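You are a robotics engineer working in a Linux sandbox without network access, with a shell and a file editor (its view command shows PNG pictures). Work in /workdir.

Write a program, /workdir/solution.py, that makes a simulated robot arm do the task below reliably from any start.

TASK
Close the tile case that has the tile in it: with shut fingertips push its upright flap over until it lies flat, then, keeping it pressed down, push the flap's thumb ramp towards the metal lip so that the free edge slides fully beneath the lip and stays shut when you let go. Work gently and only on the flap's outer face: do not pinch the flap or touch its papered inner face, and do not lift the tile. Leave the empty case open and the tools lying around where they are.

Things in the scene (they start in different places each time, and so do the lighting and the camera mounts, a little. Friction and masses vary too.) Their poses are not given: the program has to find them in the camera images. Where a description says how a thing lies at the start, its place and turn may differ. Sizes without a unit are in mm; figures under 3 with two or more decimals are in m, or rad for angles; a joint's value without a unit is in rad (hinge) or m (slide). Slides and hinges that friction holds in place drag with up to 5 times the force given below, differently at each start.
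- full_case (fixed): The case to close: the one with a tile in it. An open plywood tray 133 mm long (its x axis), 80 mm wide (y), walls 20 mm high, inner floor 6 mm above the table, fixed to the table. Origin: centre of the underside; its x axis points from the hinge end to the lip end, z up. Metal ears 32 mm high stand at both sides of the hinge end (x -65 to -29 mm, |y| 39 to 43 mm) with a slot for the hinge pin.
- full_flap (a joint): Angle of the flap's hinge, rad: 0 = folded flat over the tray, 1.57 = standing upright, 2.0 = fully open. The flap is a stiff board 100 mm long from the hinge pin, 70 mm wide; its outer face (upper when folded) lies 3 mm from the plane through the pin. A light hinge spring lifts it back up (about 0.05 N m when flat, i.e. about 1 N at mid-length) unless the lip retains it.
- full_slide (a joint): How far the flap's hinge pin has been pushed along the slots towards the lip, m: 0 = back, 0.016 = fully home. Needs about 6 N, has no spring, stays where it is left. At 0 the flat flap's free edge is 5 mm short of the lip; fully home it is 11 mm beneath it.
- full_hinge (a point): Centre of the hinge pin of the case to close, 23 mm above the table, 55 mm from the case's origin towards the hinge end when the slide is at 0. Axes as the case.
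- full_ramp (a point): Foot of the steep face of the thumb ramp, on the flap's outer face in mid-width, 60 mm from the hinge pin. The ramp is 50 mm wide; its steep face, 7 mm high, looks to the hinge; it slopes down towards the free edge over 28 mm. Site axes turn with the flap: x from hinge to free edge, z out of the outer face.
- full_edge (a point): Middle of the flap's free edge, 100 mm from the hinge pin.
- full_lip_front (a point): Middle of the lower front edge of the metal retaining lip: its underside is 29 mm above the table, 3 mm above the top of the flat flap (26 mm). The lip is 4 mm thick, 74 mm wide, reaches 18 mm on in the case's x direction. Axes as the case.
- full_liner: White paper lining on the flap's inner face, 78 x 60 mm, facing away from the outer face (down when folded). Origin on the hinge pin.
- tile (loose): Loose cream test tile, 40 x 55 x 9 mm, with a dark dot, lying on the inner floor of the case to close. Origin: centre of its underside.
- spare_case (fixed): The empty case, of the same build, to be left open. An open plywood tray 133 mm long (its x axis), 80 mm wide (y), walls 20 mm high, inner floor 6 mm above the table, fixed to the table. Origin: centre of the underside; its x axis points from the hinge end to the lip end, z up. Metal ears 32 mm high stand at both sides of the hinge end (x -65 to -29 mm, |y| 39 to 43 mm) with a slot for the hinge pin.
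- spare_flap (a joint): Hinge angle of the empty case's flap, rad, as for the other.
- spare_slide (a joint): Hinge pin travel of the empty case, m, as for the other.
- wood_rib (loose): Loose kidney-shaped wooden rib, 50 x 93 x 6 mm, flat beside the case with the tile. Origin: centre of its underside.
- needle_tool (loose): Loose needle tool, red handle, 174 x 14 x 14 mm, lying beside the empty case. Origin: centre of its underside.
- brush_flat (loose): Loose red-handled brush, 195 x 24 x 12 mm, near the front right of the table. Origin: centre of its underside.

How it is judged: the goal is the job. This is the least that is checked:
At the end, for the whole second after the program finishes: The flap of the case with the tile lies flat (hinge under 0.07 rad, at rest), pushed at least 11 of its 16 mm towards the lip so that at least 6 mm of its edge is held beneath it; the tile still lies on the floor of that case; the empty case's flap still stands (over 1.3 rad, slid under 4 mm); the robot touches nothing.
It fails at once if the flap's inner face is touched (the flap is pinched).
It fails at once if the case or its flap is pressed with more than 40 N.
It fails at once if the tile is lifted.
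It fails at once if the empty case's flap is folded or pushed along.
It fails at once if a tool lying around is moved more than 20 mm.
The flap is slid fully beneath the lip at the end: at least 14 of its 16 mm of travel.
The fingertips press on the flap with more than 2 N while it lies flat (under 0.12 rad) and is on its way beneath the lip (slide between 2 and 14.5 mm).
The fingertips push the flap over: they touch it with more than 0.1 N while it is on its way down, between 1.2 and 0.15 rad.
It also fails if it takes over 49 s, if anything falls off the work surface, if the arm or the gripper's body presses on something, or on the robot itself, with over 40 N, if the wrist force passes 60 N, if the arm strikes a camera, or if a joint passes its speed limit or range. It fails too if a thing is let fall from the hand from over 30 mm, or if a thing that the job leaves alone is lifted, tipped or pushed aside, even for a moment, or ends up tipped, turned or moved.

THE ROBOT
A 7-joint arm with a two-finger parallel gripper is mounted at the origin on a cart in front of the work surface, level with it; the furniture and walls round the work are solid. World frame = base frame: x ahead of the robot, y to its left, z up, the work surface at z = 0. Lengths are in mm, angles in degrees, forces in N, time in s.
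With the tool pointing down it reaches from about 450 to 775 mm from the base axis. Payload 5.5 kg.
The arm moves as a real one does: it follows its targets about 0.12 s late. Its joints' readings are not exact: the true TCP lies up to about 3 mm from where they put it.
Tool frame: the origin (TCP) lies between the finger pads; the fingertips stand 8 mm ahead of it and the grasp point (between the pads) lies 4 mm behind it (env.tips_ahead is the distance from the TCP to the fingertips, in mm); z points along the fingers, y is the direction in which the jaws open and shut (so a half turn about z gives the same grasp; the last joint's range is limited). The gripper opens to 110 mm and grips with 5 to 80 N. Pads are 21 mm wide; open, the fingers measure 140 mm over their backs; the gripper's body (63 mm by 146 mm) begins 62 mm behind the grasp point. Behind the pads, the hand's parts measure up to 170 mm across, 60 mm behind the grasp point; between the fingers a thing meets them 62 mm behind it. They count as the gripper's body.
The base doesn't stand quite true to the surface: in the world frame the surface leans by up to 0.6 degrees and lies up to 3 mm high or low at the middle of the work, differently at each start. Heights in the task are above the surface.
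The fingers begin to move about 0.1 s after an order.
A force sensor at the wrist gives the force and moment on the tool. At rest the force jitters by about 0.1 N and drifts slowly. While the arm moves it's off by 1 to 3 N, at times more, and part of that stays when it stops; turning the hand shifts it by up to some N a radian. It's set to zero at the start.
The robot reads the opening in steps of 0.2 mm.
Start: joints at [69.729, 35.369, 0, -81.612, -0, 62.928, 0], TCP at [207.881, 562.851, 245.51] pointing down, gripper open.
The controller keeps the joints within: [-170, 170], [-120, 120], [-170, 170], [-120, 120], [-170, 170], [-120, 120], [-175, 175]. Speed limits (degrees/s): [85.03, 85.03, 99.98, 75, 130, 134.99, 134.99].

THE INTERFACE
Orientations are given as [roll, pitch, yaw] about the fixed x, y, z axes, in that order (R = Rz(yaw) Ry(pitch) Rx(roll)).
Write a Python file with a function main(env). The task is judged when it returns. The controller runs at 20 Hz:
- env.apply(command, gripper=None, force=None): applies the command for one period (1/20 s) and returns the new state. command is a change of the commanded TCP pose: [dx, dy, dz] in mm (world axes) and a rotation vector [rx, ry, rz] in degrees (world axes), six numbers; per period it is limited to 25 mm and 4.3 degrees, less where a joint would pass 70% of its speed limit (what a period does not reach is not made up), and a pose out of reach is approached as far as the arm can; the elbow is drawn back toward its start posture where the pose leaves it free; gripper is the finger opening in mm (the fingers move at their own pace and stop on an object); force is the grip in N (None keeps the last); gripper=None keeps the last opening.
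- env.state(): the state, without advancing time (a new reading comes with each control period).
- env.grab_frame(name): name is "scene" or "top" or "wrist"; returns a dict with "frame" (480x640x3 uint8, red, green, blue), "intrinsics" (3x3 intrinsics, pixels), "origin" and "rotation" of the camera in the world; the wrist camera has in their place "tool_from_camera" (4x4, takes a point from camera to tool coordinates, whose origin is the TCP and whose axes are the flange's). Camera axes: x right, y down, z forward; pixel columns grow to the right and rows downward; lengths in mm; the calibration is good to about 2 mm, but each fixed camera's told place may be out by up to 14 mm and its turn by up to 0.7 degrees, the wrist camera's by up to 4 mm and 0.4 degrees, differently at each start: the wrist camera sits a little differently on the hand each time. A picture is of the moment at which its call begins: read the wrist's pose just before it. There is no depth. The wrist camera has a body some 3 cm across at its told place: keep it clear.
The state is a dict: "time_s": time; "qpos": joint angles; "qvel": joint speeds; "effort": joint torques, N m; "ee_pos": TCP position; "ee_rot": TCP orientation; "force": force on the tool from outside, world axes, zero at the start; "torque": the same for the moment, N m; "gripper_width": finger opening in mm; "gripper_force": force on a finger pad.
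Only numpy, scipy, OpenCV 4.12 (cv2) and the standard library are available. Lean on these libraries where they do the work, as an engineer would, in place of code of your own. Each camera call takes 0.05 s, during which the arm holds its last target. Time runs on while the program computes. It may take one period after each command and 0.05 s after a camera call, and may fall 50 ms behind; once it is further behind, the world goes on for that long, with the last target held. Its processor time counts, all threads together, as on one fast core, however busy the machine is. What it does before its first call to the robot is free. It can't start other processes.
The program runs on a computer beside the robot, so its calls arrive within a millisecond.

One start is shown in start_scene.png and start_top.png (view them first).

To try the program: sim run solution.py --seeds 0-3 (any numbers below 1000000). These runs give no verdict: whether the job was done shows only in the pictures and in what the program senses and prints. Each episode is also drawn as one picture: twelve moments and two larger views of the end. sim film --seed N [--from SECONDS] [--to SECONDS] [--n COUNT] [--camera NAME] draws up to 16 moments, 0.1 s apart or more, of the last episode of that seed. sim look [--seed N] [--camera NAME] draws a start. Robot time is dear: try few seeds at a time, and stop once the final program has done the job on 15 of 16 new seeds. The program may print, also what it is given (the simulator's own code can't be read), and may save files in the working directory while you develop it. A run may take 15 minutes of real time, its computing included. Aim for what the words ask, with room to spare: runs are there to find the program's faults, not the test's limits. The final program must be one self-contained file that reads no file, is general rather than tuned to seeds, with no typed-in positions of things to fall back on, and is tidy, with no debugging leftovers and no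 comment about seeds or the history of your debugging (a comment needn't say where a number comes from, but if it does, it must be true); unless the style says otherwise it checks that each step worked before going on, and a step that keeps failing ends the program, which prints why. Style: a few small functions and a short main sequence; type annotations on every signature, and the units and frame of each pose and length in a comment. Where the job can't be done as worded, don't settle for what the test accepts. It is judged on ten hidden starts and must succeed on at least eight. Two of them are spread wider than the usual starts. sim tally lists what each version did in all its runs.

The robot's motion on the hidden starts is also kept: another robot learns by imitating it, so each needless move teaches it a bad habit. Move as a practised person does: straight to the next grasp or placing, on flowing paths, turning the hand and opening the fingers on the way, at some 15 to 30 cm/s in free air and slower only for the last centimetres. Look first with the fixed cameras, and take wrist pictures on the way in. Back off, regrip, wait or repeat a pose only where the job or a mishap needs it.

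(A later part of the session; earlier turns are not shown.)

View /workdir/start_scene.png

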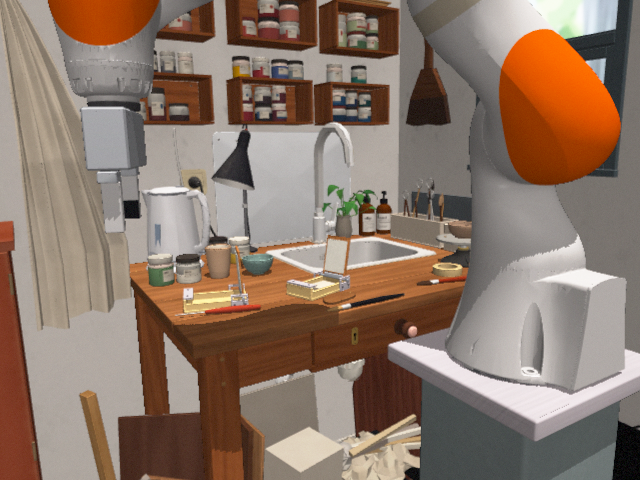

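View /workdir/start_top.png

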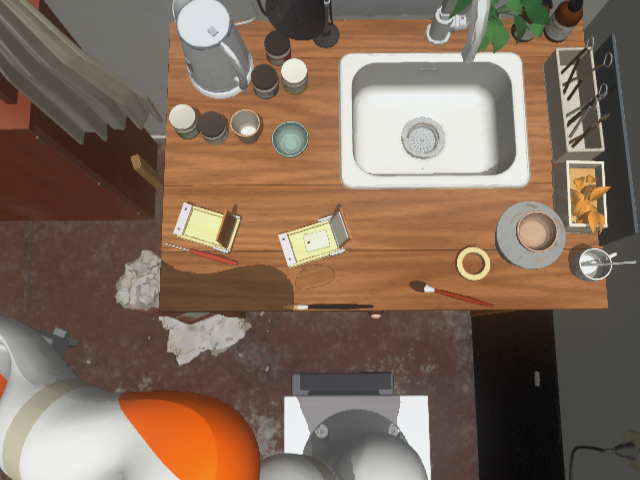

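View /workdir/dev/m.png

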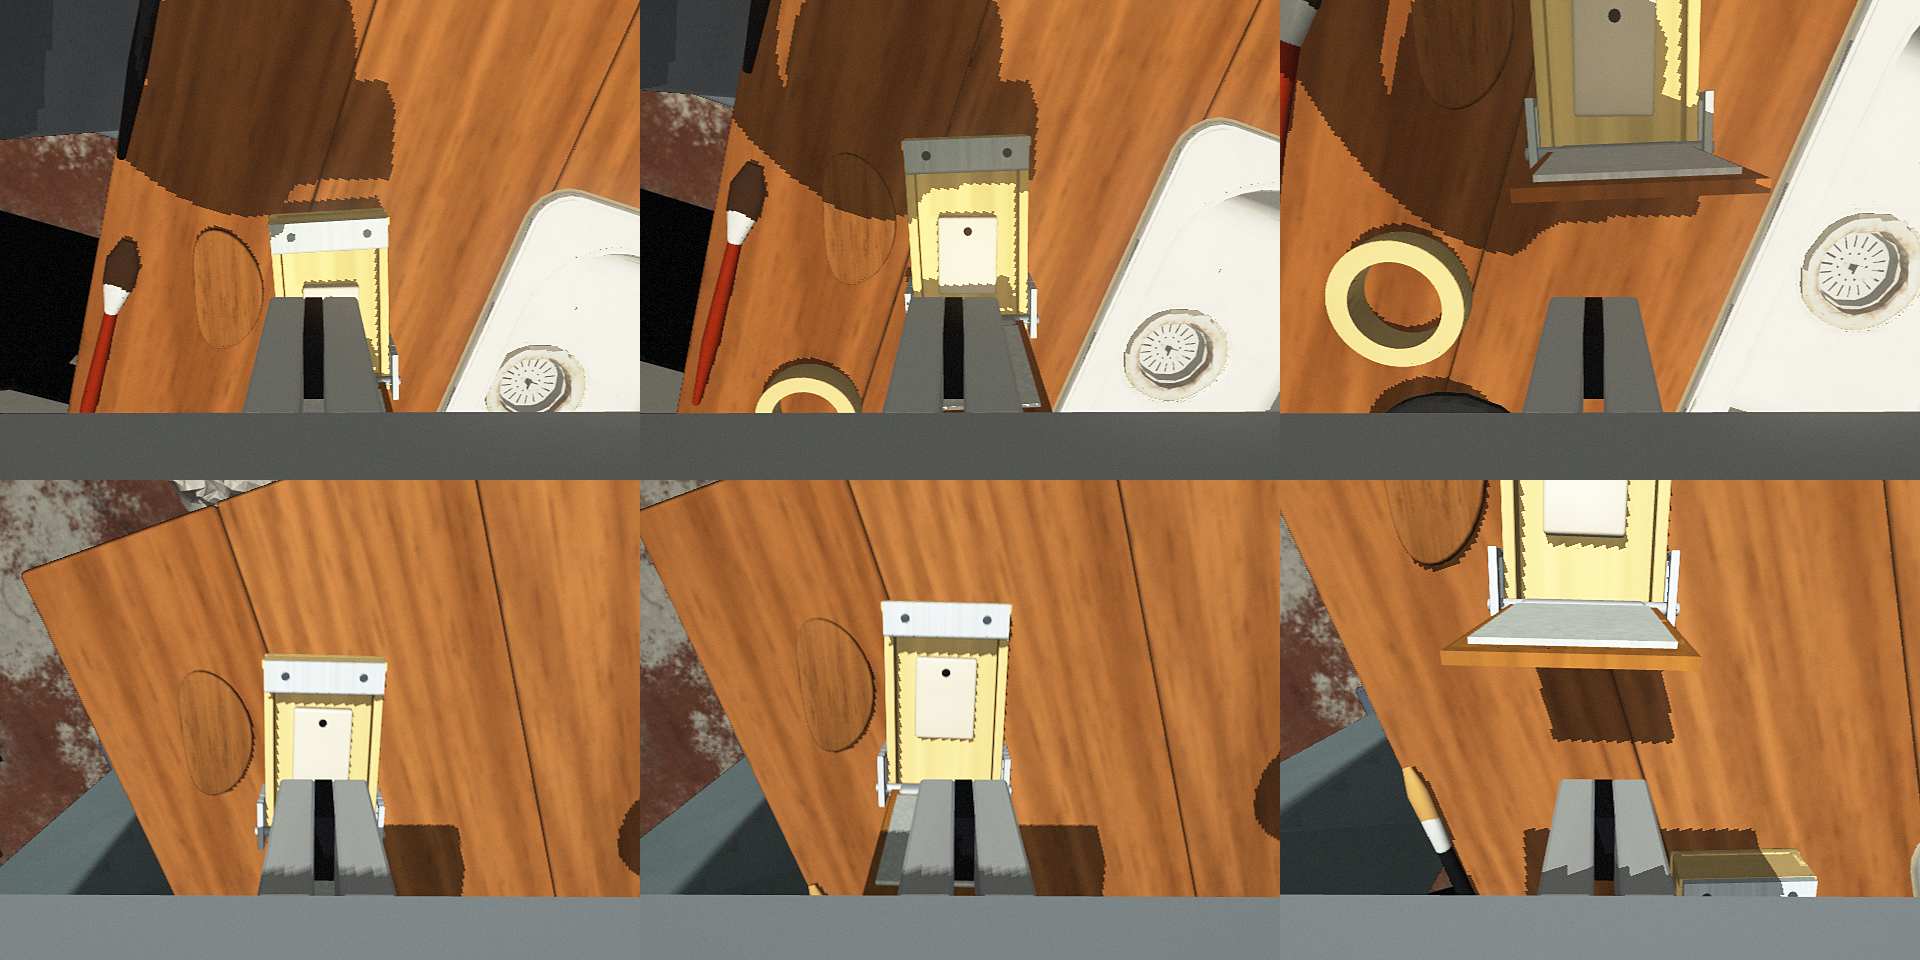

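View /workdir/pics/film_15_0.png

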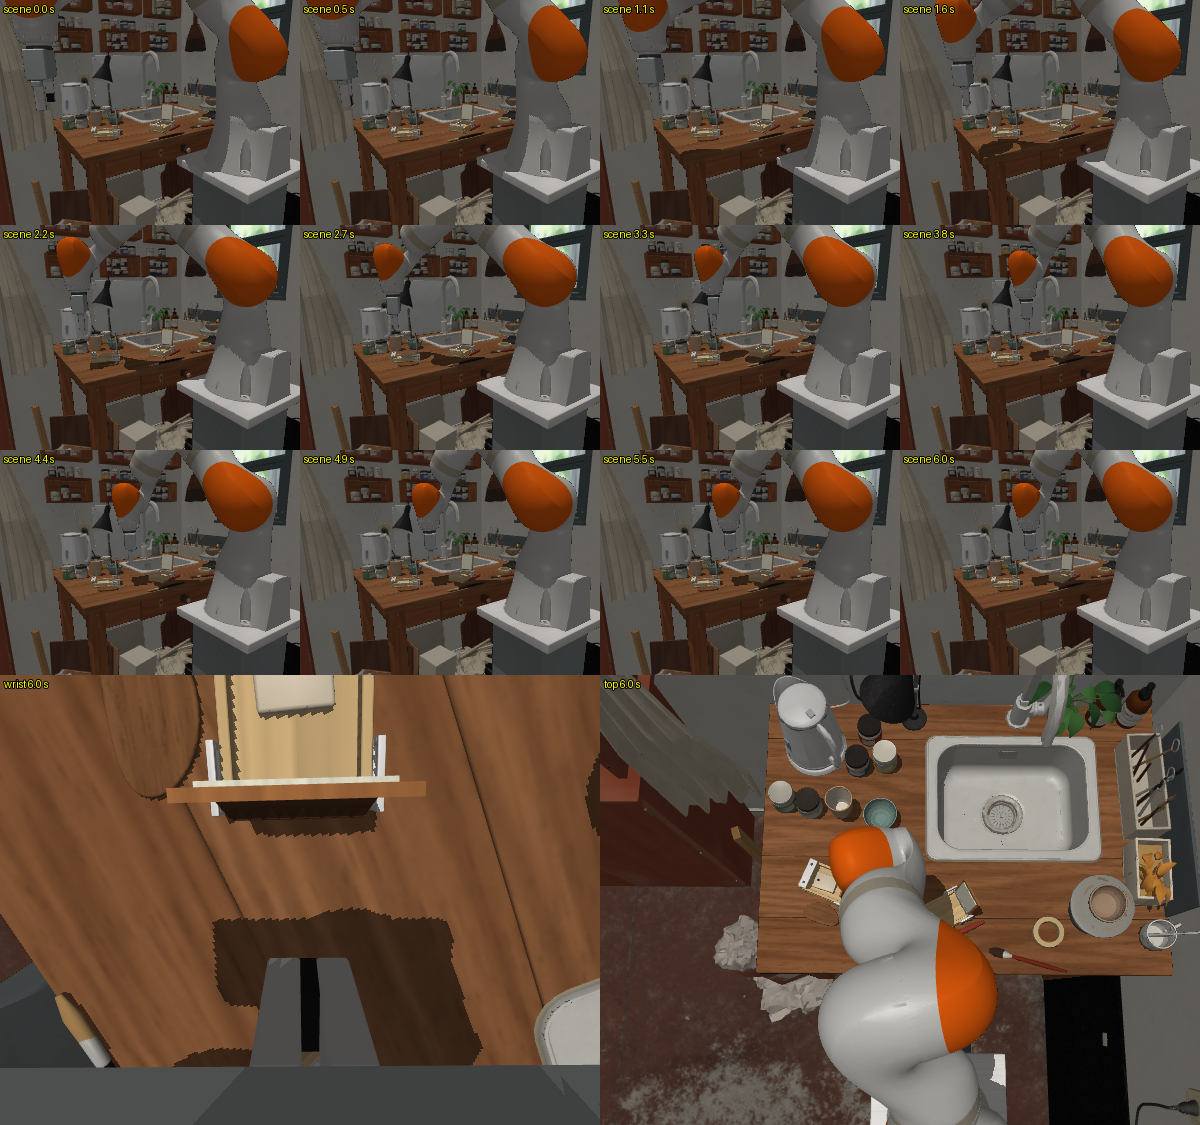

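```bash
cd /workdir; cat > solution.py <<'E'
"""Close the tile case that holds the tile."""
from typing import Any, Iterator
import cv2
import numpy as np
from scipy.interpolate import CubicSpline
from scipy.spatial.transform import Rotation

cv2.setNumThreads(1)
DT = 0.05
HINGE_X, HINGE_Z = -55.0, 23.0
LIP_X, LIP_Z = 59.0, 33.0

def pose(position, rpy=(0, 0, 0)):
    m = np.eye(4); m[:3, :3] = Rotation.from_euler('xyz', rpy, degrees=True).as_matrix(); m[:3, 3] = position; return m

def plan_view(shot, plane, lo, hi, step):
    grid = np.array([[step, 0, lo[0]], [0, step, lo[1]], [0, 0, 0], [0, 0, 1.]])
    H = shot['intrinsics'] @ (np.linalg.inv(shot['pose']) @ plane @ grid)[:3]
    size = tuple(int(round((b - a) / step)) + 1 for a, b in zip(lo, hi))
    rgb = cv2.warpPerspective(shot['frame'], H, size, flags=cv2.WARP_INVERSE_MAP | cv2.INTER_LINEAR).astype(np.float32) + 1
    return np.clip(rgb[..., 1:] / rgb[..., :2], 0.5, 1.05)

def template(yaw, centre, half, step):
    size = [2 * h + 1 for h in half]
    u, v = np.meshgrid(*[(np.arange(4 * n) - (4 * n - 1) / 2) * step / 4 for n in size])
    c, s = np.cos(np.radians(yaw)), np.sin(np.radians(yaw))
    x, y = c * u + s * v + centre, c * v - s * u
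    t = np.full(x.shape + (2,), 0.6, np.float32)
    t[(abs(x) < 66.5) & (abs(y) < 40)] = (0.92, 0.68)
    t[(abs(x - LIP_X) < 9) & (abs(y) < 37)] = (1, 1)
    return cv2.resize(t, size, interpolation=cv2.INTER_AREA)

YAWS = np.arange(0, 360, 6); T = [template(y, 35, (15, 15), 4) for y in YAWS]
FY = np.arange(-9, 10, 1.5); FT = [template(y, LIP_X, (16, 45), 1) for y in FY]

def tile_contrast(shot, case):
    f = plan_view(shot, case @ pose([0, 0, 15]), (-16, -30), (36, 30), 2)[..., 1]
    return np.percentile(f, 85) - np.percentile(f, 20)

def find(shot):
    lo = np.array([330, -330])
    v = plan_view(shot, pose([0, 0, 25]), lo, (810, 530), 4)
    sc = np.array([cv2.matchTemplate(v, t, cv2.TM_CCOEFF_NORMED) for t in T])
    best = sc.max(0); out = []
    for i in range(2):
        r, c = np.unravel_index(best.argmax(), best.shape); yaw = YAWS[sc[:, r, c].argmax()]
        out.append(pose([*(lo + 4 * (np.array([c, r]) + 15)), 0], [0, 0, yaw]) @ pose([-35, 0, 0]))
        cv2.circle(best, (int(c), int(r)), 22, -1, -1)
    return max(out, key=lambda c: tile_contrast(shot, c))

def refine(shot, case):
    v = plan_view(shot, case @ pose([LIP_X, 0, LIP_Z]), (-56, -85), (56, 85), 1)
    sc = np.array([cv2.matchTemplate(v, t, cv2.TM_CCOEFF_NORMED) for t in FT])
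    k, r, c = np.unravel_index(sc.argmax(), sc.shape)
    print('refine', sc.max(), c - 40, r - 40, FY[k])
    return case @ pose([LIP_X + c - 40, r - 40, 0], [0, 0, FY[k]]) @ pose([-LIP_X, 0, 0])

def look(env):
    s = env.state(); shot = env.grab_frame('wrist')
    shot['pose'] = pose(s['ee_pos'], s['ee_rot']) @ shot['tool_from_camera']
    return shot

def main(env):
    shot = env.grab_frame('top'); shot['pose'] = pose(shot['origin'], shot['rotation'])
    case = find(shot)
    s = env.state(); cmd = np.r_[s['ee_pos'], s['ee_rot'][2]]
    def P(x, z):
        return np.r_[(case @ [x - 10.5, 0, z + 8, 1])[:3], np.degrees(np.arctan2(case[1, 0], case[0, 0])) - 180]
    def go(q):
        nonlocal cmd
        d = q - cmd; cmd = q
        return env.apply([*d[:3], 0, 0, d[3]], gripper=0)
    def run(pts, speeds, v0, v1):
        pts = np.array([cmd] + pts)
        t = np.r_[0, np.cumsum(np.linalg.norm(np.diff(pts[:, :3], axis=0), axis=1) / speeds)]
        n = int(np.ceil(t[-1] / DT)); t *= n * DT / t[-1]
        sp = CubicSpline(t, pts, bc_type=((1, v0), (1, v1)))
        for i in range(1, n + 1): go(sp(i * DT))
    v = (P(-170, 0) - P(0, 0))
    run([P(0, 155)], [220], np.zeros(4), v)
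    case = refine(look(env), case)
    arc = [P(HINGE_X + 47 * np.cos(a) - 3 * np.sin(a), HINGE_Z + 47 * np.sin(a) + 3 * np.cos(a)) for a in np.radians([90, 60, 35])]
    run([P(-85, 150), P(-112, 112), P(-95, 76)] + arc + [P(-9, 36)], [160, 140, 120, 100, 80, 65, 40], v, P(0, -12) - P(0, 0))
    x, z = -9, 36
    f0 = env.state()['force']
    F = lambda: case[:3, :3].T @ (env.state()['force'] - f0)
    print('t press', env.state()['time_s'])
    while F()[2] < 3 and z > 14:
        z -= 0.4; go(P(x, z))
    for i in range(10):
        z += np.clip(0.03 * (F()[2] - 6), -.3, .3); go(P(x, z))
    look(env)
    print('t slide', env.state()['time_s'])
    while F()[0] > -30 and x < 32:
        x += 0.4; z += np.clip(0.03 * (F()[2] - 6), -.3, .3); go(P(x, z))
    look(env)
    run([P(x - 5, z + 12), P(x - 10, z + 60)], [40, 100], np.zeros(4), np.zeros(4))
    for i in range(5): go(cmd)
    look(env)
    return case
E
cat > dev/mk.sh <<'E'
#!/bin/bash
# builds dev/logged.py = solution + recorder
(cat /workdir/solution.py; cat <<'P'

import pickle as _p, builtins as _b
_main = main
class _Rec:
    def __init__(s, env): s.env=env; s.tips_ahead=env.tips_ahead; s.log=[]; s.shots=[]
    def state(s): return s.env.state()
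    def apply(s, c, gripper=None, force=None):
        st=s.env.apply(c, gripper=gripper, force=force); s.log.append((np.array(c,float),st)); return st
    def grab_frame(s, n):
        st=s.env.state(); f=s.env.grab_frame(n); s.shots.append((n,st,dict(f))); return f
def main(env):
    r=_Rec(env); s0=env.state()
    try: _main(r)
    finally:
        tag='%d_%d'%tuple(abs(r.shots[0][2]['origin'][:2]*10))
        print('log',tag)
        _p.dump((s0,r.log,r.shots),open(f'/workdir/dev/l_{tag}.pkl','wb'))
P
) > /workdir/dev/logged.py
E
chmod +x dev/mk.sh; dev/mk.sh; sim run dev/logged.py --seeds 0-1
cat > dev/show.py <<'E'
import pickle,sys,cv2,numpy as np
np.set_printoptions(precision=2,suppress=True,linewidth=150)
s0,log,shots=pickle.load(open(f'dev/l_{sys.argv[1]}.pkl','rb'))
t0=float(sys.argv[2]); n=int(sys.argv[3]) if len(sys.argv)>3 else 1
a=np.radians(log[-1][1]['ee_rot'][2]+180);R=np.array([[np.cos(a),np.sin(a),0],[-np.sin(a),np.cos(a),0],[0,0,1]])
cmd=s0['ee_pos']+np.cumsum([c[:3] for c,_ in log],0);o=np.r_[log[-1][1]['ee_pos'][:2],8]
for c,(_,s) in list(zip(cmd,log))[::n]:
    if s['time_s']>t0: print('%.2f'%s['time_s'],R@(c-o),R@(s['ee_pos']-o),R@s['force'])
cv2.imwrite('dev/m.png',np.hstack([f['frame'][...,::-1] for n,_,f in shots[-3:]]))
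E
```

```text
seed 0: ran (13.39 s, 0.09 s of it while the program computed)
  peaks (forces smoothed over 0.04 s; joint_speed as a share of its limit): {'wrist_N': 39.07, 'joint_speed': 0.34}
  printed:
    refine 0.88800323 -7 9 1.5
    t press 5.1417
    t slide 6.4917
    log 2674_884
seed 1: ran (14.84 s, 0.09 s of it while the program computed)
  peaks (forces smoothed over 0.04 s; joint_speed as a share of its limit): {'wrist_N': 36.51, 'joint_speed': 0.43}
  printed:
    refine 0.8783931 -21 -4 1.5
    t press 6.2917
    t slide 8.1417
    log 2684_893
seed 0 drawn, picture: /workdir/pics/film_17_0.png
seed 1 drawn, picture: /workdir/pics/film_17_1.png
2 run
```

```bash
cd /workdir; python3 dev/show.py 2674_884 3.6; cp dev/m.png dev/m0.png; python3 dev/show.py 2684_893 6.2; python3 -c "
import cv2,numpy as np
cv2.imwrite('dev/m.png',np.vstack([cv2.imread('dev/m0.png'),cv2.imread('dev/m.png')]))"
```

View /workdir/dev/m.png

```text
3.64 [-112.27    0.01   76.74] [-120.38   -0.1    86.15] [-0.93  0.26 -1.53]
3.69 [-107.69    0.04   73.96] [-116.73   -0.06   81.61] [-0.81 -0.18 -0.76]
3.74 [-102.9     0.05   72.05] [-112.62   -0.     77.86] [-0.73  0.03 -0.95]
3.79 [-97.98   0.05  70.85] [-108.16    0.04   74.95] [-0.61 -0.26 -0.6 ]
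3.84 [-92.99   0.05  70.2 ] [-103.44    0.03   72.92] [ 0.05 -0.34 -0.58]
3.89 [-87.99   0.04  69.95] [-98.6    0.05  71.48] [ 0.09 -0.26 -1.12]
3.94 [-83.04   0.04  69.94] [-93.66   0.03  70.65] [ 0.27  0.39 -1.2 ]
3.99 [-78.21   0.03  70.01] [-88.69   0.02  70.23] [0.67 0.25 0.08]
4.04 [-73.56   0.02  69.99] [-83.76   0.01  70.07] [ 0.2  -0.1   0.23]
4.09 [-69.14   0.02  69.77] [-78.95  -0.01  70.01] [-0.22 -0.6   0.5 ]
4.14 [-64.95   0.02  69.33] [-74.32  -0.02  69.92] [-1.13 -0.29  0.19]
4.19 [-60.99   0.02  68.67] [-69.88  -0.02  69.67] [-0.67 -0.47  0.63]
4.24 [-57.26   0.02  67.77] [-65.67  -0.04  69.25] [-0.51 -0.28  1.13]
4.29 [-53.75   0.02  66.65] [-61.67  -0.03  68.61] [-0.21  0.26  0.62]
4.34 [-50.48   0.02  65.28] [-57.91  -0.02  67.73] [-0.55  0.17  0.26]
4.39 [-47.42   0.02  63.69] [-54.42  -0.02  66.62] [-0.67  0.42 -0.34]
4.44 [-44.58   0.02  61.89] [-51.13   0.    65.28] [-0.95 -0.22 -0.06]
4.49 [-41.95   0.02  59.92] [-48.05   0.02  63.72] [-0.53  0.15 -0.24]
4.54 [-39.53   0.02  57.83] [-45.19   0.01  61.96] [-0.51 -0.01 -0.06]
4.59 [-37.3    0.02  55.64] [-42.53   0.02  60.05] [-0.88 -0.26 -0.2 ]
4.64 [-35.25   0.02  53.39] [-40.08   0.01  58.  ] [-0.98 -0.45  0.25]
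4.69 [-33.39   0.02  51.13] [-37.81   0.01  55.85] [-1.72  0.02  0.48]
4.74 [-31.72   0.02  48.88] [-35.76   0.02  53.64] [-1.53 -0.19  0.6 ]
4.79 [-30.22   0.02  46.69] [-33.87   0.02  51.4 ] [-1.48  0.07  0.33]
4.84 [-28.91   0.02  44.59] [-32.18   0.02  49.18] [-1.23 -0.02  0.68]
4.89 [-27.8    0.02  42.62] [-30.66   0.02  47.  ] [-1.22 -0.24  0.64]
4.94 [-26.88   0.02  40.82] [-29.34   0.03  44.92] [-0.99 -0.34  1.07]
4.99 [-26.15   0.02  39.22] [-28.2    0.02  42.97] [-1.24 -0.6   0.83]
5.04 [-25.63   0.02  37.86] [-27.26   0.03  41.17] [-1.7  -0.1   0.67]
5.09 [-25.32   0.02  36.77] [-26.51   0.04  39.56] [-1.2   0.07  0.53]
5.14 [-25.21   0.02  36.  ] [-25.97   0.03  38.2 ] [-1.65  0.33  0.13]
5.19 [-25.21   0.02  35.6 ] [-25.63   0.04  37.11] [-1.81 -0.09  0.86]
5.24 [-25.21   0.02  35.2 ] [-25.47   0.04  36.32] [-1.6  -0.14  1.12]
5.29 [-25.21   0.02  34.8 ] [-25.41  -0.01  35.76] [-1.39 -0.1   1.32]
5.34 [-25.21   0.02  34.4 ] [-25.36  -0.    35.3 ] [-1.18 -0.16  1.35]
5.39 [-25.21   0.02  34.  ] [-25.31  -0.01  34.88] [-0.73  0.06  1.32]
5.44 [-25.21   0.02  33.6 ] [-25.27  -0.01  34.48] [-0.53  0.19  1.69]
5.49 [-25.21   0.02  33.2 ] [-25.23  -0.01  34.09] [-0.18 -0.27  1.74]
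5.54 [-25.21   0.02  32.8 ] [-25.19  -0.01  33.7 ] [ 0.16 -0.17  1.49]
5.59 [-25.21   0.02  32.4 ] [-25.15  -0.01  33.31] [0.58 0.42 1.65]
5.64 [-25.21   0.02  32.  ] [-25.12  -0.02  32.92] [0.99 0.18 1.59]
5.69 [-25.21   0.02  31.6 ] [-25.09  -0.02  32.54] [1.21 0.05 1.85]
5.74 [-25.21   0.02  31.2 ] [-25.06  -0.02  32.15] [ 1.66 -0.25  1.94]
5.79 [-25.21   0.02  30.8 ] [-25.03  -0.02  31.74] [ 1.63 -0.2   2.1 ]
5.84 [-25.21   0.02  30.4 ] [-25.01  -0.01  31.35] [ 1.79 -0.25  1.74]
5.89 [-25.21   0.02  30.  ] [-25.02  -0.01  30.95] [1.63 0.08 1.84]
5.94 [-25.21   0.02  29.6 ] [-25.    -0.02  30.57] [1.71 0.18 4.52]
5.99 [-25.21   0.02  29.56] [-24.99  -0.05  30.28] [ 0.65  1.51 11.85]
6.04 [-25.21   0.02  29.73] [-24.97  -0.08  30.16] [-0.57  2.24 15.75]
6.09 [-25.21   0.02  30.02] [-24.96  -0.09  30.16] [-0.76  2.4  15.75]
6.14 [-25.21   0.02  30.3 ] [-24.99  -0.06  30.26] [-0.6   2.45 13.3 ]
6.19 [-25.21   0.02  30.52] [-25.    -0.04  30.38] [-0.1   1.9   9.03]
6.24 [-25.21   0.02  30.61] [-25.02  -0.03  30.52] [0.84 1.22 5.32]
6.29 [-25.21   0.02  30.58] [-25.01  -0.03  30.64] [0.79 0.65 3.69]
6.34 [-25.21   0.02  30.51] [-25.02  -0.02  30.67] [1.31 0.34 2.91]
6.39 [-25.21   0.02  30.41] [-25.03  -0.01  30.66] [1.2  0.35 3.2 ]
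6.44 [-25.21   0.02  30.32] [-25.01  -0.02  30.62] [1.43 0.64 3.83]
6.54 [-24.81   0.02  30.27] [-24.99  -0.05  30.55] [0.9  0.67 5.25]
6.59 [-24.41   0.02  30.25] [-24.93   0.01  30.5 ] [-1.54  0.84  6.03]
6.64 [-24.01   0.02  30.24] [-24.85   0.01  30.43] [-4.74  1.02  7.96]
6.69 [-23.61   0.02  30.3 ] [-24.75   0.    30.38] [-8.17  1.1   9.45]
6.74 [-23.21   0.02  30.4 ] [-24.65  -0.01  30.35] [-9.93  1.12 10.08]
6.79 [-22.81   0.02  30.52] [-24.31  -0.04  30.39] [-8.55  0.83  8.57]
6.84 [-22.41   0.02  30.59] [-23.81  -0.07  30.47] [-6.44  0.39  6.54]
6.89 [-22.01   0.02  30.6 ] [-23.28  -0.07  30.55] [-4.99 -0.07  5.43]
6.94 [-21.61   0.02  30.58] [-22.78  -0.07  30.6 ] [-3.87  0.03  4.14]
6.99 [-21.21   0.02  30.52] [-22.34  -0.07  30.62] [-3.6  -0.27  4.02]
7.04 [-20.81   0.02  30.46] [-21.93  -0.07  30.6 ] [-4.02 -0.04  4.28]
7.09 [-20.41   0.02  30.4 ] [-21.56  -0.07  30.56] [-4.65  0.28  4.75]
7.14 [-20.01   0.02  30.36] [-21.2   -0.07  30.52] [-5.41  0.01  5.82]
7.19 [-19.61   0.02  30.35] [-20.85  -0.08  30.47] [-6.11 -0.03  6.57]
7.24 [-19.21   0.02  30.37] [-20.5   -0.08  30.44] [-6.52 -0.12  6.66]
7.29 [-18.81   0.02  30.38] [-20.13  -0.1   30.44] [-6.78  0.21  6.77]
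7.34 [-18.41   0.02  30.4 ] [-19.73  -0.1   30.44] [-6.86 -0.4   6.68]
7.39 [-18.01   0.02  30.42] [-19.32  -0.1   30.45] [-6.42 -0.08  6.66]
7.44 [-17.61   0.02  30.43] [-18.89  -0.1   30.47] [-6.03  0.04  5.92]
7.49 [-17.21   0.02  30.43] [-18.47  -0.09  30.48] [-5.69 -0.22  5.86]
7.54 [-16.81   0.02  30.42] [-18.05  -0.09  30.48] [-5.04 -0.22  5.7 ]
7.59 [-16.41   0.02  30.4 ] [-17.64  -0.08  30.48] [-5.52 -0.27  5.54]
7.64 [-16.01   0.02  30.39] [-17.24  -0.08  30.47] [-5.57 -0.29  5.68]
7.69 [-15.61   0.02  30.37] [-16.85  -0.09  30.47] [-5.54 -0.28  5.99]
7.74 [-15.21   0.02  30.37] [-16.47  -0.09  30.45] [-5.94 -0.09  6.15]
7.79 [-14.81   0.02  30.37] [-16.09  -0.11  30.44] [-5.94 -0.2   6.1 ]
7.84 [-14.41   0.02  30.37] [-15.68  -0.1   30.44] [-6.15 -0.3   6.4 ]
7.89 [-14.01   0.02  30.38] [-15.29  -0.09  30.44] [-6.06 -0.34  6.46]
7.94 [-13.61   0.02  30.39] [-14.89  -0.09  30.44] [-5.96 -0.08  6.36]
7.99 [-13.21   0.02  30.39] [-14.48  -0.1   30.44] [-6.35 -0.08  6.02]
8.04 [-12.81   0.02  30.39] [-14.07  -0.09  30.45] [-5.74  0.02  5.87]
8.09 [-12.41   0.02  30.38] [-13.66  -0.1   30.46] [-5.51 -0.07  5.96]
8.14 [-12.01   0.02  30.38] [-13.26  -0.1   30.44] [-5.85 -0.1   6.12]
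8.19 [-11.61   0.02  30.38] [-12.86  -0.1   30.44] [-5.62 -0.15  6.16]
8.24 [-11.21   0.02  30.38] [-12.46  -0.09  30.45] [-5.87 -0.07  6.21]
8.29 [-10.81   0.02  30.38] [-12.06  -0.09  30.44] [-5.81 -0.18  5.86]
8.34 [-10.41   0.02  30.37] [-11.67  -0.09  30.44] [-5.98  0.07  6.46]
8.39 [-10.01   0.02  30.38] [-11.25  -0.09  30.44] [-6.12 -0.05  6.11]
8.44 [-9.61  0.02 30.38] [-10.85  -0.09  30.44] [-5.94  0.23  5.93]
8.49 [-9.21  0.02 30.37] [-10.46  -0.09  30.44] [-6.14 -0.43  5.85]
8.54 [-8.81  0.02 30.37] [-10.33  -0.07  30.38] [-11.58  -0.58   6.65]
8.59 [-8.41  0.02 30.38] [-10.15  -0.09  30.33] [-12.17  -0.17   7.42]
8.64 [-8.01  0.02 30.42] [-9.79 -0.09 30.33] [-12.43  -0.01   7.44]
8.69 [-7.61  0.02 30.46] [-9.39 -0.1  30.35] [-12.1    0.04   7.29]
8.74 [-7.21  0.02 30.49] [-9.   -0.09 30.37] [-12.14  -0.19   6.96]
8.79 [-6.81  0.02 30.52] [-8.6  -0.08 30.39] [-11.95  -0.37   6.33]
8.84 [-6.41  0.02 30.53] [-8.21 -0.09 30.41] [-12.04  -0.12   6.02]
8.89 [-6.01  0.02 30.52] [-7.82 -0.08 30.42] [-12.14  -0.07   5.92]
8.94 [-5.61  0.02 30.52] [-7.42 -0.07 30.42] [-12.2   -0.2    5.73]
8.99 [-5.21  0.02 30.5 ] [-7.03 -0.07 30.42] [-12.23  -0.1    6.18]
9.04 [-4.81  0.02 30.5 ] [-6.62 -0.07 30.41] [-12.21   0.01   6.19]
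9.09 [-4.41  0.02 30.51] [-6.22 -0.07 30.42] [-12.3    0.25   6.31]
9.14 [-4.01  0.02 30.51] [-5.81 -0.07 30.42] [-11.95   0.01   6.37]
9.19 [-3.61  0.02 30.52] [-5.42 -0.07 30.42] [-12.41  -0.03   6.28]
9.24 [-3.21  0.02 30.52] [-5.02 -0.06 30.42] [-12.11   0.13   6.06]
9.29 [-2.81  0.02 30.52] [-4.62 -0.06 30.43] [-12.07  -0.19   6.05]
9.34 [-2.41  0.02 30.52] [-4.21 -0.06 30.44] [-11.89  -0.09   6.18]
9.39 [-2.01  0.02 30.52] [-3.82 -0.06 30.43] [-11.99   0.36   6.29]
9.44 [-1.61  0.02 30.53] [-3.41 -0.06 30.43] [-12.06   0.35   6.78]
9.49 [-1.21  0.02 30.54] [-3.02 -0.06 30.43] [-12.2    0.24   6.2 ]
9.54 [-0.81  0.02 30.55] [-2.62 -0.06 30.44] [-12.02   0.03   5.85]
9.59 [-0.41  0.02 30.54] [-2.22 -0.05 30.44] [-12.06  -0.07   6.18]
9.64 [-0.01  0.02 30.54] [-1.81 -0.05 30.44] [-12.24  -0.31   6.22]
9.69 [ 0.39  0.02 30.54] [-1.42 -0.05 30.44] [-11.98   0.07   6.21]
9.74 [ 0.79  0.02 30.55] [-1.02 -0.05 30.45] [-12.3    0.52   6.28]
9.79 [ 1.19  0.02 30.55] [-0.61 -0.05 30.45] [-12.08   0.46   6.25]
9.84 [ 1.59  0.02 30.55] [-0.22 -0.04 30.45] [-12.23   0.15   6.51]
9.89 [ 1.99  0.02 30.56] [ 0.18 -0.05 30.45] [-12.45   0.51   6.29]
9.94 [ 2.39  0.02 30.57] [ 0.58 -0.04 30.46] [-11.98   0.32   6.11]
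9.99 [ 2.79  0.02 30.57] [ 0.99 -0.04 30.46] [-12.06   0.56   6.19]
10.04 [ 3.19  0.02 30.57] [ 1.38 -0.03 30.47] [-12.12   0.64   6.31]
10.09 [ 3.59  0.02 30.58] [ 1.79 -0.04 30.47] [-12.09   0.45   6.41]
10.14 [ 3.99  0.02 30.58] [ 2.18 -0.04 30.48] [-11.84   0.59   6.22]
10.19 [ 4.39  0.02 30.59] [ 2.58 -0.04 30.48] [-11.64   0.41   6.46]
10.24 [ 4.79  0.02 30.6 ] [ 2.98 -0.02 30.48] [-12.04   0.58   6.43]
10.29 [ 5.19  0.02 30.6 ] [ 3.38 -0.03 30.49] [-12.34   0.28   6.12]
10.34 [ 5.59  0.02 30.6 ] [ 3.78 -0.02 30.49] [-12.18   0.39   6.02]
10.39 [ 5.99  0.02 30.6 ] [ 4.18 -0.03 30.5 ] [-11.93   0.5    5.74]
10.44 [ 6.39  0.02 30.59] [ 4.58 -0.03 30.49] [-11.77   0.74   6.3 ]
10.49 [ 6.79  0.02 30.59] [ 4.98 -0.01 30.49] [-12.24   0.55   6.13]
10.54 [ 7.19  0.02 30.59] [ 5.39 -0.03 30.5 ] [-11.95   0.42   6.37]
10.59 [ 7.59  0.02 30.6 ] [ 5.78 -0.02 30.5 ] [-14.03   0.33   6.72]
10.64 [ 7.99  0.02 30.62] [ 5.9  -0.02 30.44] [-18.3    0.25   7.15]
10.69 [ 8.39  0.02 30.65] [ 5.99 -0.03 30.38] [-21.43   0.24   8.31]
10.74 [ 8.79  0.02 30.72] [ 6.09 -0.03 30.33] [-24.98   0.12   8.76]
10.79 [ 9.19  0.02 30.79] [ 6.19 -0.04 30.3 ] [-28.43   0.35   8.96]
10.84 [ 9.59  0.02 30.88] [ 6.3  -0.04 30.28] [-31.37   0.1    8.97]
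10.89 [ 9.99  0.02 30.96] [ 6.41 -0.03 30.27] [-34.7   -0.02   9.08]
10.99 [ 9.82  0.02 31.11] [ 6.54 -0.05 30.25] [-38.48   0.05   8.41]
11.04 [ 9.35  0.02 31.61] [ 6.52 -0.04 30.3 ] [-37.53  -0.17   7.29]
11.09 [ 8.65  0.02 32.59] [ 6.4  -0.09 30.53] [-34.54  -0.76   4.16]
11.14 [ 7.78  0.02 34.18] [ 6.25 -0.02 31.06] [-29.54  -0.91  -0.89]
11.19 [ 6.81  0.02 36.47] [ 5.98  0.03 32.04] [-23.32  -1.29  -3.75]
11.24 [ 5.81  0.02 39.6 ] [ 5.61  0.04 33.68] [-13.36  -1.99 -14.85]
11.29 [ 4.84  0.02 43.68] [ 5.31  0.23 35.95] [-7.67  0.15 -8.66]
11.34 [ 3.94  0.02 48.72] [ 5.1   0.2  39.34] [-0.46  0.41 -1.74]
11.39 [ 3.13  0.02 54.47] [ 4.75  0.1  43.64] [ 0.22 -0.14 -0.6 ]
11.44 [ 2.41  0.02 60.64] [ 4.02  0.07 48.58] [-0.51 -0.32 -1.64]
11.49 [ 1.78  0.02 66.93] [ 3.26  0.05 54.1 ] [ 0.23  0.24 -1.58]
11.54 [ 1.24  0.02 73.06] [ 2.59 -0.   60.07] [-0.52 -0.39 -1.02]
11.59 [ 0.79  0.02 78.72] [ 1.95 -0.   66.13] [0.15 0.34 0.4 ]
11.64 [ 0.44  0.02 83.64] [ 1.41 -0.02 72.08] [-0.57 -0.22  1.53]
11.69 [ 0.19  0.02 87.51] [ 0.98 -0.05 77.61] [-0.73 -0.11  1.36]
11.74 [ 0.04  0.02 90.05] [ 0.64 -0.06 82.43] [-0.82 -0.8   0.97]
11.79 [-0.01  0.02 90.96] [ 0.39 -0.08 86.24] [-0.18 -0.16  1.  ]
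11.84 [-0.01  0.02 90.96] [ 0.24 -0.1  88.78] [-0.44 -0.06  1.3 ]
11.89 [-0.01  0.02 90.96] [ 0.14 -0.09 90.1 ] [-0.16 -0.74  0.35]
11.94 [-0.01  0.02 90.96] [ 0.08 -0.05 90.65] [ 0.41 -0.29  0.23]
11.99 [-0.01  0.02 90.96] [ 0.03 -0.01 90.85] [ 0.31 -0.28  0.11]
12.04 [-0.01  0.02 90.96] [ 0.    0.   90.92] [ 0.11 -0.21 -0.06]
6.24 [-23.7    0.03  36.77] [-24.91   0.01  39.68] [ 0.16 -1.45  0.87]
6.29 [-23.59   0.03  36.  ] [-24.35   0.01  38.28] [-0.01 -1.52  0.54]
6.34 [-23.59   0.03  35.6 ] [-24.     0.02  37.17] [ 0.24 -1.02  0.47]
6.39 [-23.59   0.03  35.2 ] [-23.81   0.03  36.37] [ 0.5  -1.17  1.05]
6.44 [-23.59   0.03  34.8 ] [-23.74   0.06  35.8 ] [ 0.92 -1.37  1.12]
6.49 [-23.59   0.03  34.4 ] [-23.66   0.06  35.32] [ 1.16 -1.05  1.05]
6.54 [-23.59   0.03  34.  ] [-23.6    0.07  34.89] [ 2.   -0.98  1.55]
6.59 [-23.59   0.03  33.6 ] [-23.54   0.06  34.47] [ 2.38 -1.14  1.54]
6.64 [-23.59   0.03  33.2 ] [-23.52   0.06  34.07] [ 2.34 -1.11  1.83]
6.69 [-23.59   0.03  32.8 ] [-23.52   0.05  33.66] [ 2.45 -1.18  2.13]
6.74 [-23.59   0.03  32.4 ] [-23.51   0.04  33.26] [ 2.38 -1.23  1.87]
6.79 [-23.59   0.03  32.  ] [-23.51   0.04  32.86] [ 2.45 -1.54  1.61]
6.84 [-23.59   0.03  31.6 ] [-23.5    0.03  32.47] [ 2.77 -1.24  1.44]
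6.89 [-23.59   0.03  31.2 ] [-23.5    0.03  32.06] [ 2.42 -1.34  1.71]
6.94 [-23.59   0.03  30.8 ] [-23.5    0.03  31.67] [ 2.82 -1.7   1.69]
6.99 [-23.59   0.03  30.4 ] [-23.5    0.02  31.27] [ 2.7  -1.63  1.61]
7.04 [-23.59   0.03  30.  ] [-23.49   0.03  30.87] [ 2.71 -1.72  1.65]
7.09 [-23.59   0.03  29.6 ] [-23.49   0.02  30.47] [ 2.66 -1.54  1.76]
7.14 [-23.59   0.03  29.2 ] [-23.49   0.03  30.07] [ 2.69 -1.52  1.82]
7.19 [-23.59   0.03  28.8 ] [-23.5    0.02  29.67] [ 2.91 -1.14  1.82]
7.24 [-23.59   0.03  28.4 ] [-23.49   0.02  29.26] [ 2.61 -1.44  1.46]
7.29 [-23.59   0.03  28.  ] [-23.48   0.03  28.86] [ 2.43 -1.35  1.77]
7.34 [-23.59   0.03  27.6 ] [-23.48   0.03  28.46] [ 3.01 -1.32  1.79]
7.39 [-23.59   0.03  27.2 ] [-23.47   0.03  28.06] [ 2.82 -1.21  1.81]
7.44 [-23.59   0.03  26.8 ] [-23.47   0.03  27.66] [ 2.97 -1.11  2.05]
7.49 [-23.59   0.03  26.4 ] [-23.47   0.03  27.26] [ 2.88 -1.3   1.82]
7.54 [-23.59   0.03  26.  ] [-23.48   0.04  26.86] [ 3.16 -0.99  2.15]
7.59 [-23.59   0.03  25.6 ] [-23.46   0.02  26.5 ] [ 4.28 -0.26  8.67]
7.64 [-23.59   0.03  25.66] [-23.45  -0.01  26.22] [ 5.41  1.12 15.99]
7.69 [-23.59   0.03  25.94] [-23.44  -0.04  26.1 ] [ 6.01  1.85 19.21]
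7.74 [-23.59   0.03  26.24] [-23.45  -0.03  26.14] [ 5.89  1.71 18.42]
7.79 [-23.59   0.03  26.54] [-23.44  -0.    26.28] [ 5.42  1.64 14.62]
7.84 [-23.59   0.03  26.79] [-23.44   0.01  26.47] [5.01 0.64 9.97]
7.89 [-23.59   0.03  26.89] [-23.44   0.03  26.64] [ 3.84 -0.3   5.29]
7.94 [-23.59   0.03  26.85] [-23.45   0.05  26.76] [ 3.22 -1.    2.47]
7.99 [-23.59   0.03  26.73] [-23.47   0.04  26.83] [ 2.69 -1.38  2.05]
8.04 [-23.59   0.03  26.6 ] [-23.49   0.04  26.81] [ 2.62 -1.07  2.35]
8.09 [-23.59   0.03  26.47] [-23.5    0.02  26.73] [ 2.71 -1.22  3.01]
8.19 [-23.19   0.03  26.42] [-23.49   0.01  26.61] [ 3.22 -0.84  5.92]
8.24 [-22.79   0.03  26.4 ] [-23.37  -0.04  26.58] [ 1.01 -0.52  6.47]
8.29 [-22.39   0.03  26.4 ] [-23.3   -0.05  26.58] [-1.63 -0.66  6.08]
8.34 [-21.99   0.03  26.39] [-23.19  -0.09  26.6 ] [-4.54 -0.93  5.23]
8.39 [-21.59   0.03  26.35] [-22.9  -0.1  26.6] [-4.26 -1.06  5.15]
8.44 [-21.19   0.03  26.31] [-22.54  -0.12  26.58] [-4.08 -0.98  5.2 ]
8.49 [-20.79   0.03  26.27] [-22.18  -0.14  26.57] [-4.61 -1.41  5.44]
8.54 [-20.39   0.03  26.23] [-21.81  -0.15  26.54] [-4.86 -1.04  5.9 ]
8.59 [-19.99   0.03  26.22] [-21.45  -0.16  26.52] [-5.38 -1.13  6.29]
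8.64 [-19.59   0.03  26.21] [-21.08  -0.18  26.51] [-5.63 -0.92  6.66]
8.69 [-19.19   0.03  26.21] [-20.7   -0.19  26.5 ] [-5.88 -1.    6.56]
8.74 [-18.79   0.03  26.21] [-20.32  -0.2   26.5 ] [-5.95 -1.17  6.6 ]
8.79 [-18.39   0.03  26.21] [-19.92  -0.2   26.49] [-5.56 -1.41  6.61]
8.84 [-17.99   0.03  26.22] [-19.52  -0.2   26.49] [-5.82 -1.28  6.71]
8.89 [-17.59   0.03  26.22] [-19.11  -0.19  26.49] [-5.93 -1.18  6.4 ]
8.94 [-17.19   0.03  26.22] [-18.7   -0.2   26.49] [-5.54 -0.98  6.38]
8.99 [-16.79   0.03  26.21] [-18.3   -0.2   26.49] [-5.34 -1.33  6.24]
9.04 [-16.39   0.03  26.2 ] [-17.89  -0.2   26.49] [-5.56 -1.31  6.08]
9.09 [-15.99   0.03  26.19] [-17.49  -0.2   26.48] [-5.57 -1.3   6.19]
9.14 [-15.59   0.03  26.18] [-17.09  -0.21  26.47] [-5.52 -1.51  6.51]
9.19 [-15.19   0.03  26.18] [-16.69  -0.2   26.46] [-5.79 -1.45  6.65]
9.24 [-14.79   0.03  26.18] [-16.3   -0.21  26.46] [-5.53 -1.43  6.52]
9.29 [-14.39   0.03  26.18] [-15.9   -0.22  26.46] [-5.08 -1.46  6.43]
9.34 [-13.99   0.03  26.18] [-15.49  -0.21  26.45] [-5.56 -1.17  6.49]
9.39 [-13.59   0.03  26.18] [-15.09  -0.2   26.45] [-5.4  -1.32  6.22]
9.44 [-13.19   0.03  26.17] [-14.68  -0.21  26.45] [-5.4  -1.24  6.38]
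9.49 [-12.79   0.03  26.16] [-14.28  -0.2   26.44] [-5.33 -1.48  6.12]
9.54 [-12.39   0.03  26.15] [-13.88  -0.21  26.43] [-5.43 -1.61  6.28]
9.59 [-11.99   0.03  26.14] [-13.49  -0.21  26.43] [-5.46 -1.52  6.54]
9.64 [-11.59   0.03  26.14] [-13.09  -0.21  26.42] [-5.74 -1.48  6.47]
9.69 [-11.19   0.03  26.14] [-12.69  -0.21  26.42] [-5.59 -1.84  6.56]
9.74 [-10.79   0.03  26.14] [-12.29  -0.21  26.41] [-5.67 -1.61  7.01]
9.79 [-10.39   0.03  26.16] [-11.89  -0.21  26.41] [-5.69 -1.4   6.7 ]
9.84 [-9.99  0.03 26.16] [-11.48  -0.22  26.41] [-5.45 -1.4   6.6 ]
9.89 [-9.59  0.03 26.16] [-11.07  -0.21  26.42] [-5.49 -1.59  6.21]
9.94 [-9.19  0.03 26.15] [-10.66  -0.2   26.41] [-5.1  -1.34  5.9 ]
9.99 [-8.79  0.03 26.13] [-10.25  -0.2   26.41] [-5.19 -1.18  5.77]
10.04 [-8.39  0.03 26.11] [-9.89 -0.23 26.41] [-8.9  -2.02  5.49]
10.09 [-7.99  0.03 26.08] [-9.75 -0.28 26.43] [-11.11  -1.8    4.57]
10.14 [-7.59  0.03 26.02] [-9.46 -0.27 26.42] [-11.27  -1.71   4.91]
10.19 [-7.19  0.03 25.97] [-9.08 -0.27 26.39] [-10.72  -1.77   5.4 ]
10.24 [-6.79  0.03 25.94] [-8.68 -0.26 26.34] [-11.    -1.49   6.25]
10.29 [-6.39  0.03 25.93] [-8.3  -0.27 26.32] [-11.27  -1.57   6.59]
10.34 [-5.99  0.03 25.93] [-7.9  -0.27 26.3 ] [-11.11  -1.34   6.92]
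10.39 [-5.59  0.03 25.94] [-7.51 -0.27 26.29] [-11.01  -0.95   7.02]
10.44 [-5.19  0.03 25.96] [-7.11 -0.27 26.29] [-11.06  -1.11   7.53]
10.49 [-4.79  0.03 25.99] [-6.71 -0.26 26.3 ] [-10.99  -0.97   6.96]
10.54 [-4.39  0.03 26.  ] [-6.31 -0.25 26.31] [-10.99  -0.87   6.67]
10.59 [-3.99  0.03 26.  ] [-5.9  -0.25 26.32] [-10.89  -1.03   6.41]
10.64 [-3.59  0.03 26.  ] [-5.5  -0.25 26.33] [-11.19  -0.96   6.36]
10.69 [-3.19  0.03 25.99] [-5.1  -0.24 26.33] [-11.11  -0.85   6.37]
10.74 [-2.79  0.03 25.99] [-4.7  -0.23 26.33] [-11.03  -1.08   6.52]
10.79 [-2.39  0.03 25.99] [-4.29 -0.24 26.33] [-10.92  -0.86   6.75]
10.84 [-1.99  0.03 25.99] [-3.89 -0.23 26.32] [-10.88  -0.7    6.73]
10.89 [-1.59  0.03 26.  ] [-3.5  -0.22 26.32] [-10.8   -0.81   6.6 ]
10.94 [-1.19  0.03 26.  ] [-3.09 -0.22 26.33] [-10.8   -0.8    6.86]
10.99 [-0.79  0.03 26.01] [-2.68 -0.22 26.32] [-11.16  -0.87   6.49]
11.04 [-0.39  0.03 26.01] [-2.29 -0.21 26.33] [-11.11  -0.39   6.56]
11.09 [ 0.01  0.03 26.01] [-1.88 -0.21 26.33] [-11.1   -0.4    6.53]
11.14 [ 0.41  0.03 26.01] [-1.48 -0.21 26.33] [-10.91  -0.71   6.32]
11.19 [ 0.81  0.03 26.  ] [-1.08 -0.2  26.33] [-10.78  -0.45   6.67]
11.24 [ 1.21  0.03 26.01] [-0.69 -0.19 26.32] [-10.73  -0.37   6.46]
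11.29 [ 1.61  0.03 26.01] [-0.28 -0.19 26.33] [-11.2   -0.48   6.72]
11.34 [ 2.01  0.03 26.01] [ 0.12 -0.19 26.33] [-10.86  -0.18   6.53]
11.39 [ 2.41  0.03 26.01] [ 0.52 -0.19 26.32] [-11.15  -0.53   6.54]
11.44 [ 2.81  0.03 26.01] [ 0.92 -0.18 26.32] [-11.4   -0.13   6.62]
11.49 [ 3.21  0.03 26.01] [ 1.32 -0.17 26.32] [-11.13  -0.19   6.6 ]
11.54 [ 3.61  0.03 26.02] [ 1.72 -0.18 26.32] [-10.96   0.11   6.88]
11.59 [ 4.01  0.03 26.03] [ 2.13 -0.17 26.33] [-11.08   0.18   6.72]
11.64 [ 4.41  0.03 26.03] [ 2.52 -0.16 26.33] [-11.18  -0.08   6.64]
11.69 [ 4.81  0.03 26.03] [ 2.93 -0.16 26.33] [-11.     0.18   6.37]
11.74 [ 5.21  0.03 26.03] [ 3.33 -0.16 26.33] [-11.19  -0.15   6.67]
11.79 [ 5.61  0.03 26.03] [ 3.73 -0.15 26.33] [-11.05   0.03   6.45]
11.84 [ 6.01  0.03 26.03] [ 4.13 -0.15 26.33] [-11.31   0.38   6.88]
11.89 [ 6.41  0.03 26.04] [ 4.53 -0.15 26.34] [-11.05   0.06   6.75]
11.94 [ 6.81  0.03 26.05] [ 4.93 -0.14 26.34] [-11.21   0.27   6.67]
11.99 [ 7.21  0.03 26.05] [ 5.33 -0.13 26.34] [-11.59   0.07   6.69]
12.04 [ 7.61  0.03 26.06] [ 5.73 -0.13 26.34] [-11.32  -0.05   6.61]
12.09 [ 8.01  0.03 26.06] [ 6.14 -0.13 26.35] [-11.23   0.08   6.42]
12.14 [ 8.41  0.03 26.06] [ 6.42 -0.18 26.36] [-15.63  -0.06   5.22]
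12.19 [ 8.81  0.03 26.02] [ 6.55 -0.23 26.39] [-19.48  -0.04   4.18]
12.24 [ 9.21  0.03 25.95] [ 6.66 -0.26 26.41] [-23.49  -0.01   3.49]
12.29 [ 9.61  0.03 25.85] [ 6.77 -0.29 26.4 ] [-27.25  -0.05   2.95]
12.34 [10.01  0.03 25.75] [ 6.89 -0.33 26.39] [-31.19   0.3    2.49]
12.44 [ 9.84  0.03 25.89] [ 7.02 -0.36 26.32] [-35.97   0.61   2.99]
12.49 [ 9.37  0.03 26.39] [ 7.02 -0.34 26.37] [-35.1    0.61   2.38]
12.54 [ 8.67  0.03 27.38] [ 6.89 -0.29 26.57] [-32.78   0.47  -0.19]
12.59 [ 7.8   0.03 28.96] [ 6.73 -0.23 27.04] [-28.    -0.65  -3.17]
12.64 [ 6.84  0.03 31.25] [ 6.48 -0.17 27.96] [-22.53  -0.87  -3.07]
12.69 [ 5.83  0.03 34.38] [ 6.16 -0.11 29.42] [-14.7   -3.71 -19.  ]
12.74 [ 4.86  0.03 38.46] [ 5.93  0.08 31.48] [-6.95 -1.28 -8.52]
12.79 [ 3.96  0.03 43.5 ] [ 5.59  0.16 34.55] [ 1.   -1.16 -0.99]
12.84 [ 3.15  0.03 49.25] [ 4.99  0.13 38.55] [ 1.52 -2.05 -0.61]
12.89 [ 2.43  0.03 55.42] [ 4.15  0.09 43.4 ] [ 0.91 -2.06 -0.74]
12.94 [ 1.8   0.03 61.71] [ 3.33  0.07 48.9 ] [ 1.28 -2.33 -0.04]
12.99 [ 1.26  0.03 67.84] [ 2.56  0.04 54.83] [ 0.3  -1.94  0.08]
13.04 [ 0.81  0.03 73.51] [ 1.91  0.01 60.91] [ 1.38 -1.37  0.66]
13.09 [ 0.46  0.03 78.42] [ 1.36 -0.02 66.85] [ 2.1  -2.05  0.19]
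13.14 [ 0.21  0.03 82.3 ] [ 0.89 -0.04 72.37] [ 1.89 -1.97  1.35]
13.19 [ 0.06  0.03 84.84] [ 0.52 -0.07 77.18] [ 1.45 -1.53  1.16]
13.24 [ 0.01  0.03 85.75] [ 0.24 -0.08 80.99] [ 1.04 -2.23  1.36]
13.29 [ 0.01  0.03 85.75] [ 0.07 -0.1  83.53] [ 1.44 -1.95  1.33]
13.34 [ 0.01  0.03 85.75] [-0.01 -0.08 84.84] [ 1.17 -1.97  0.7 ]
13.39 [ 0.01  0.03 85.75] [-0.03 -0.06 85.41] [ 1.31 -1.67  0.2 ]
13.44 [ 0.01  0.03 85.75] [-0.01 -0.02 85.62] [ 1.03 -1.44  0.06]
13.49 [ 0.01  0.03 85.75] [ 0.   0.  85.7] [ 1.21 -1.72 -0.01]
```

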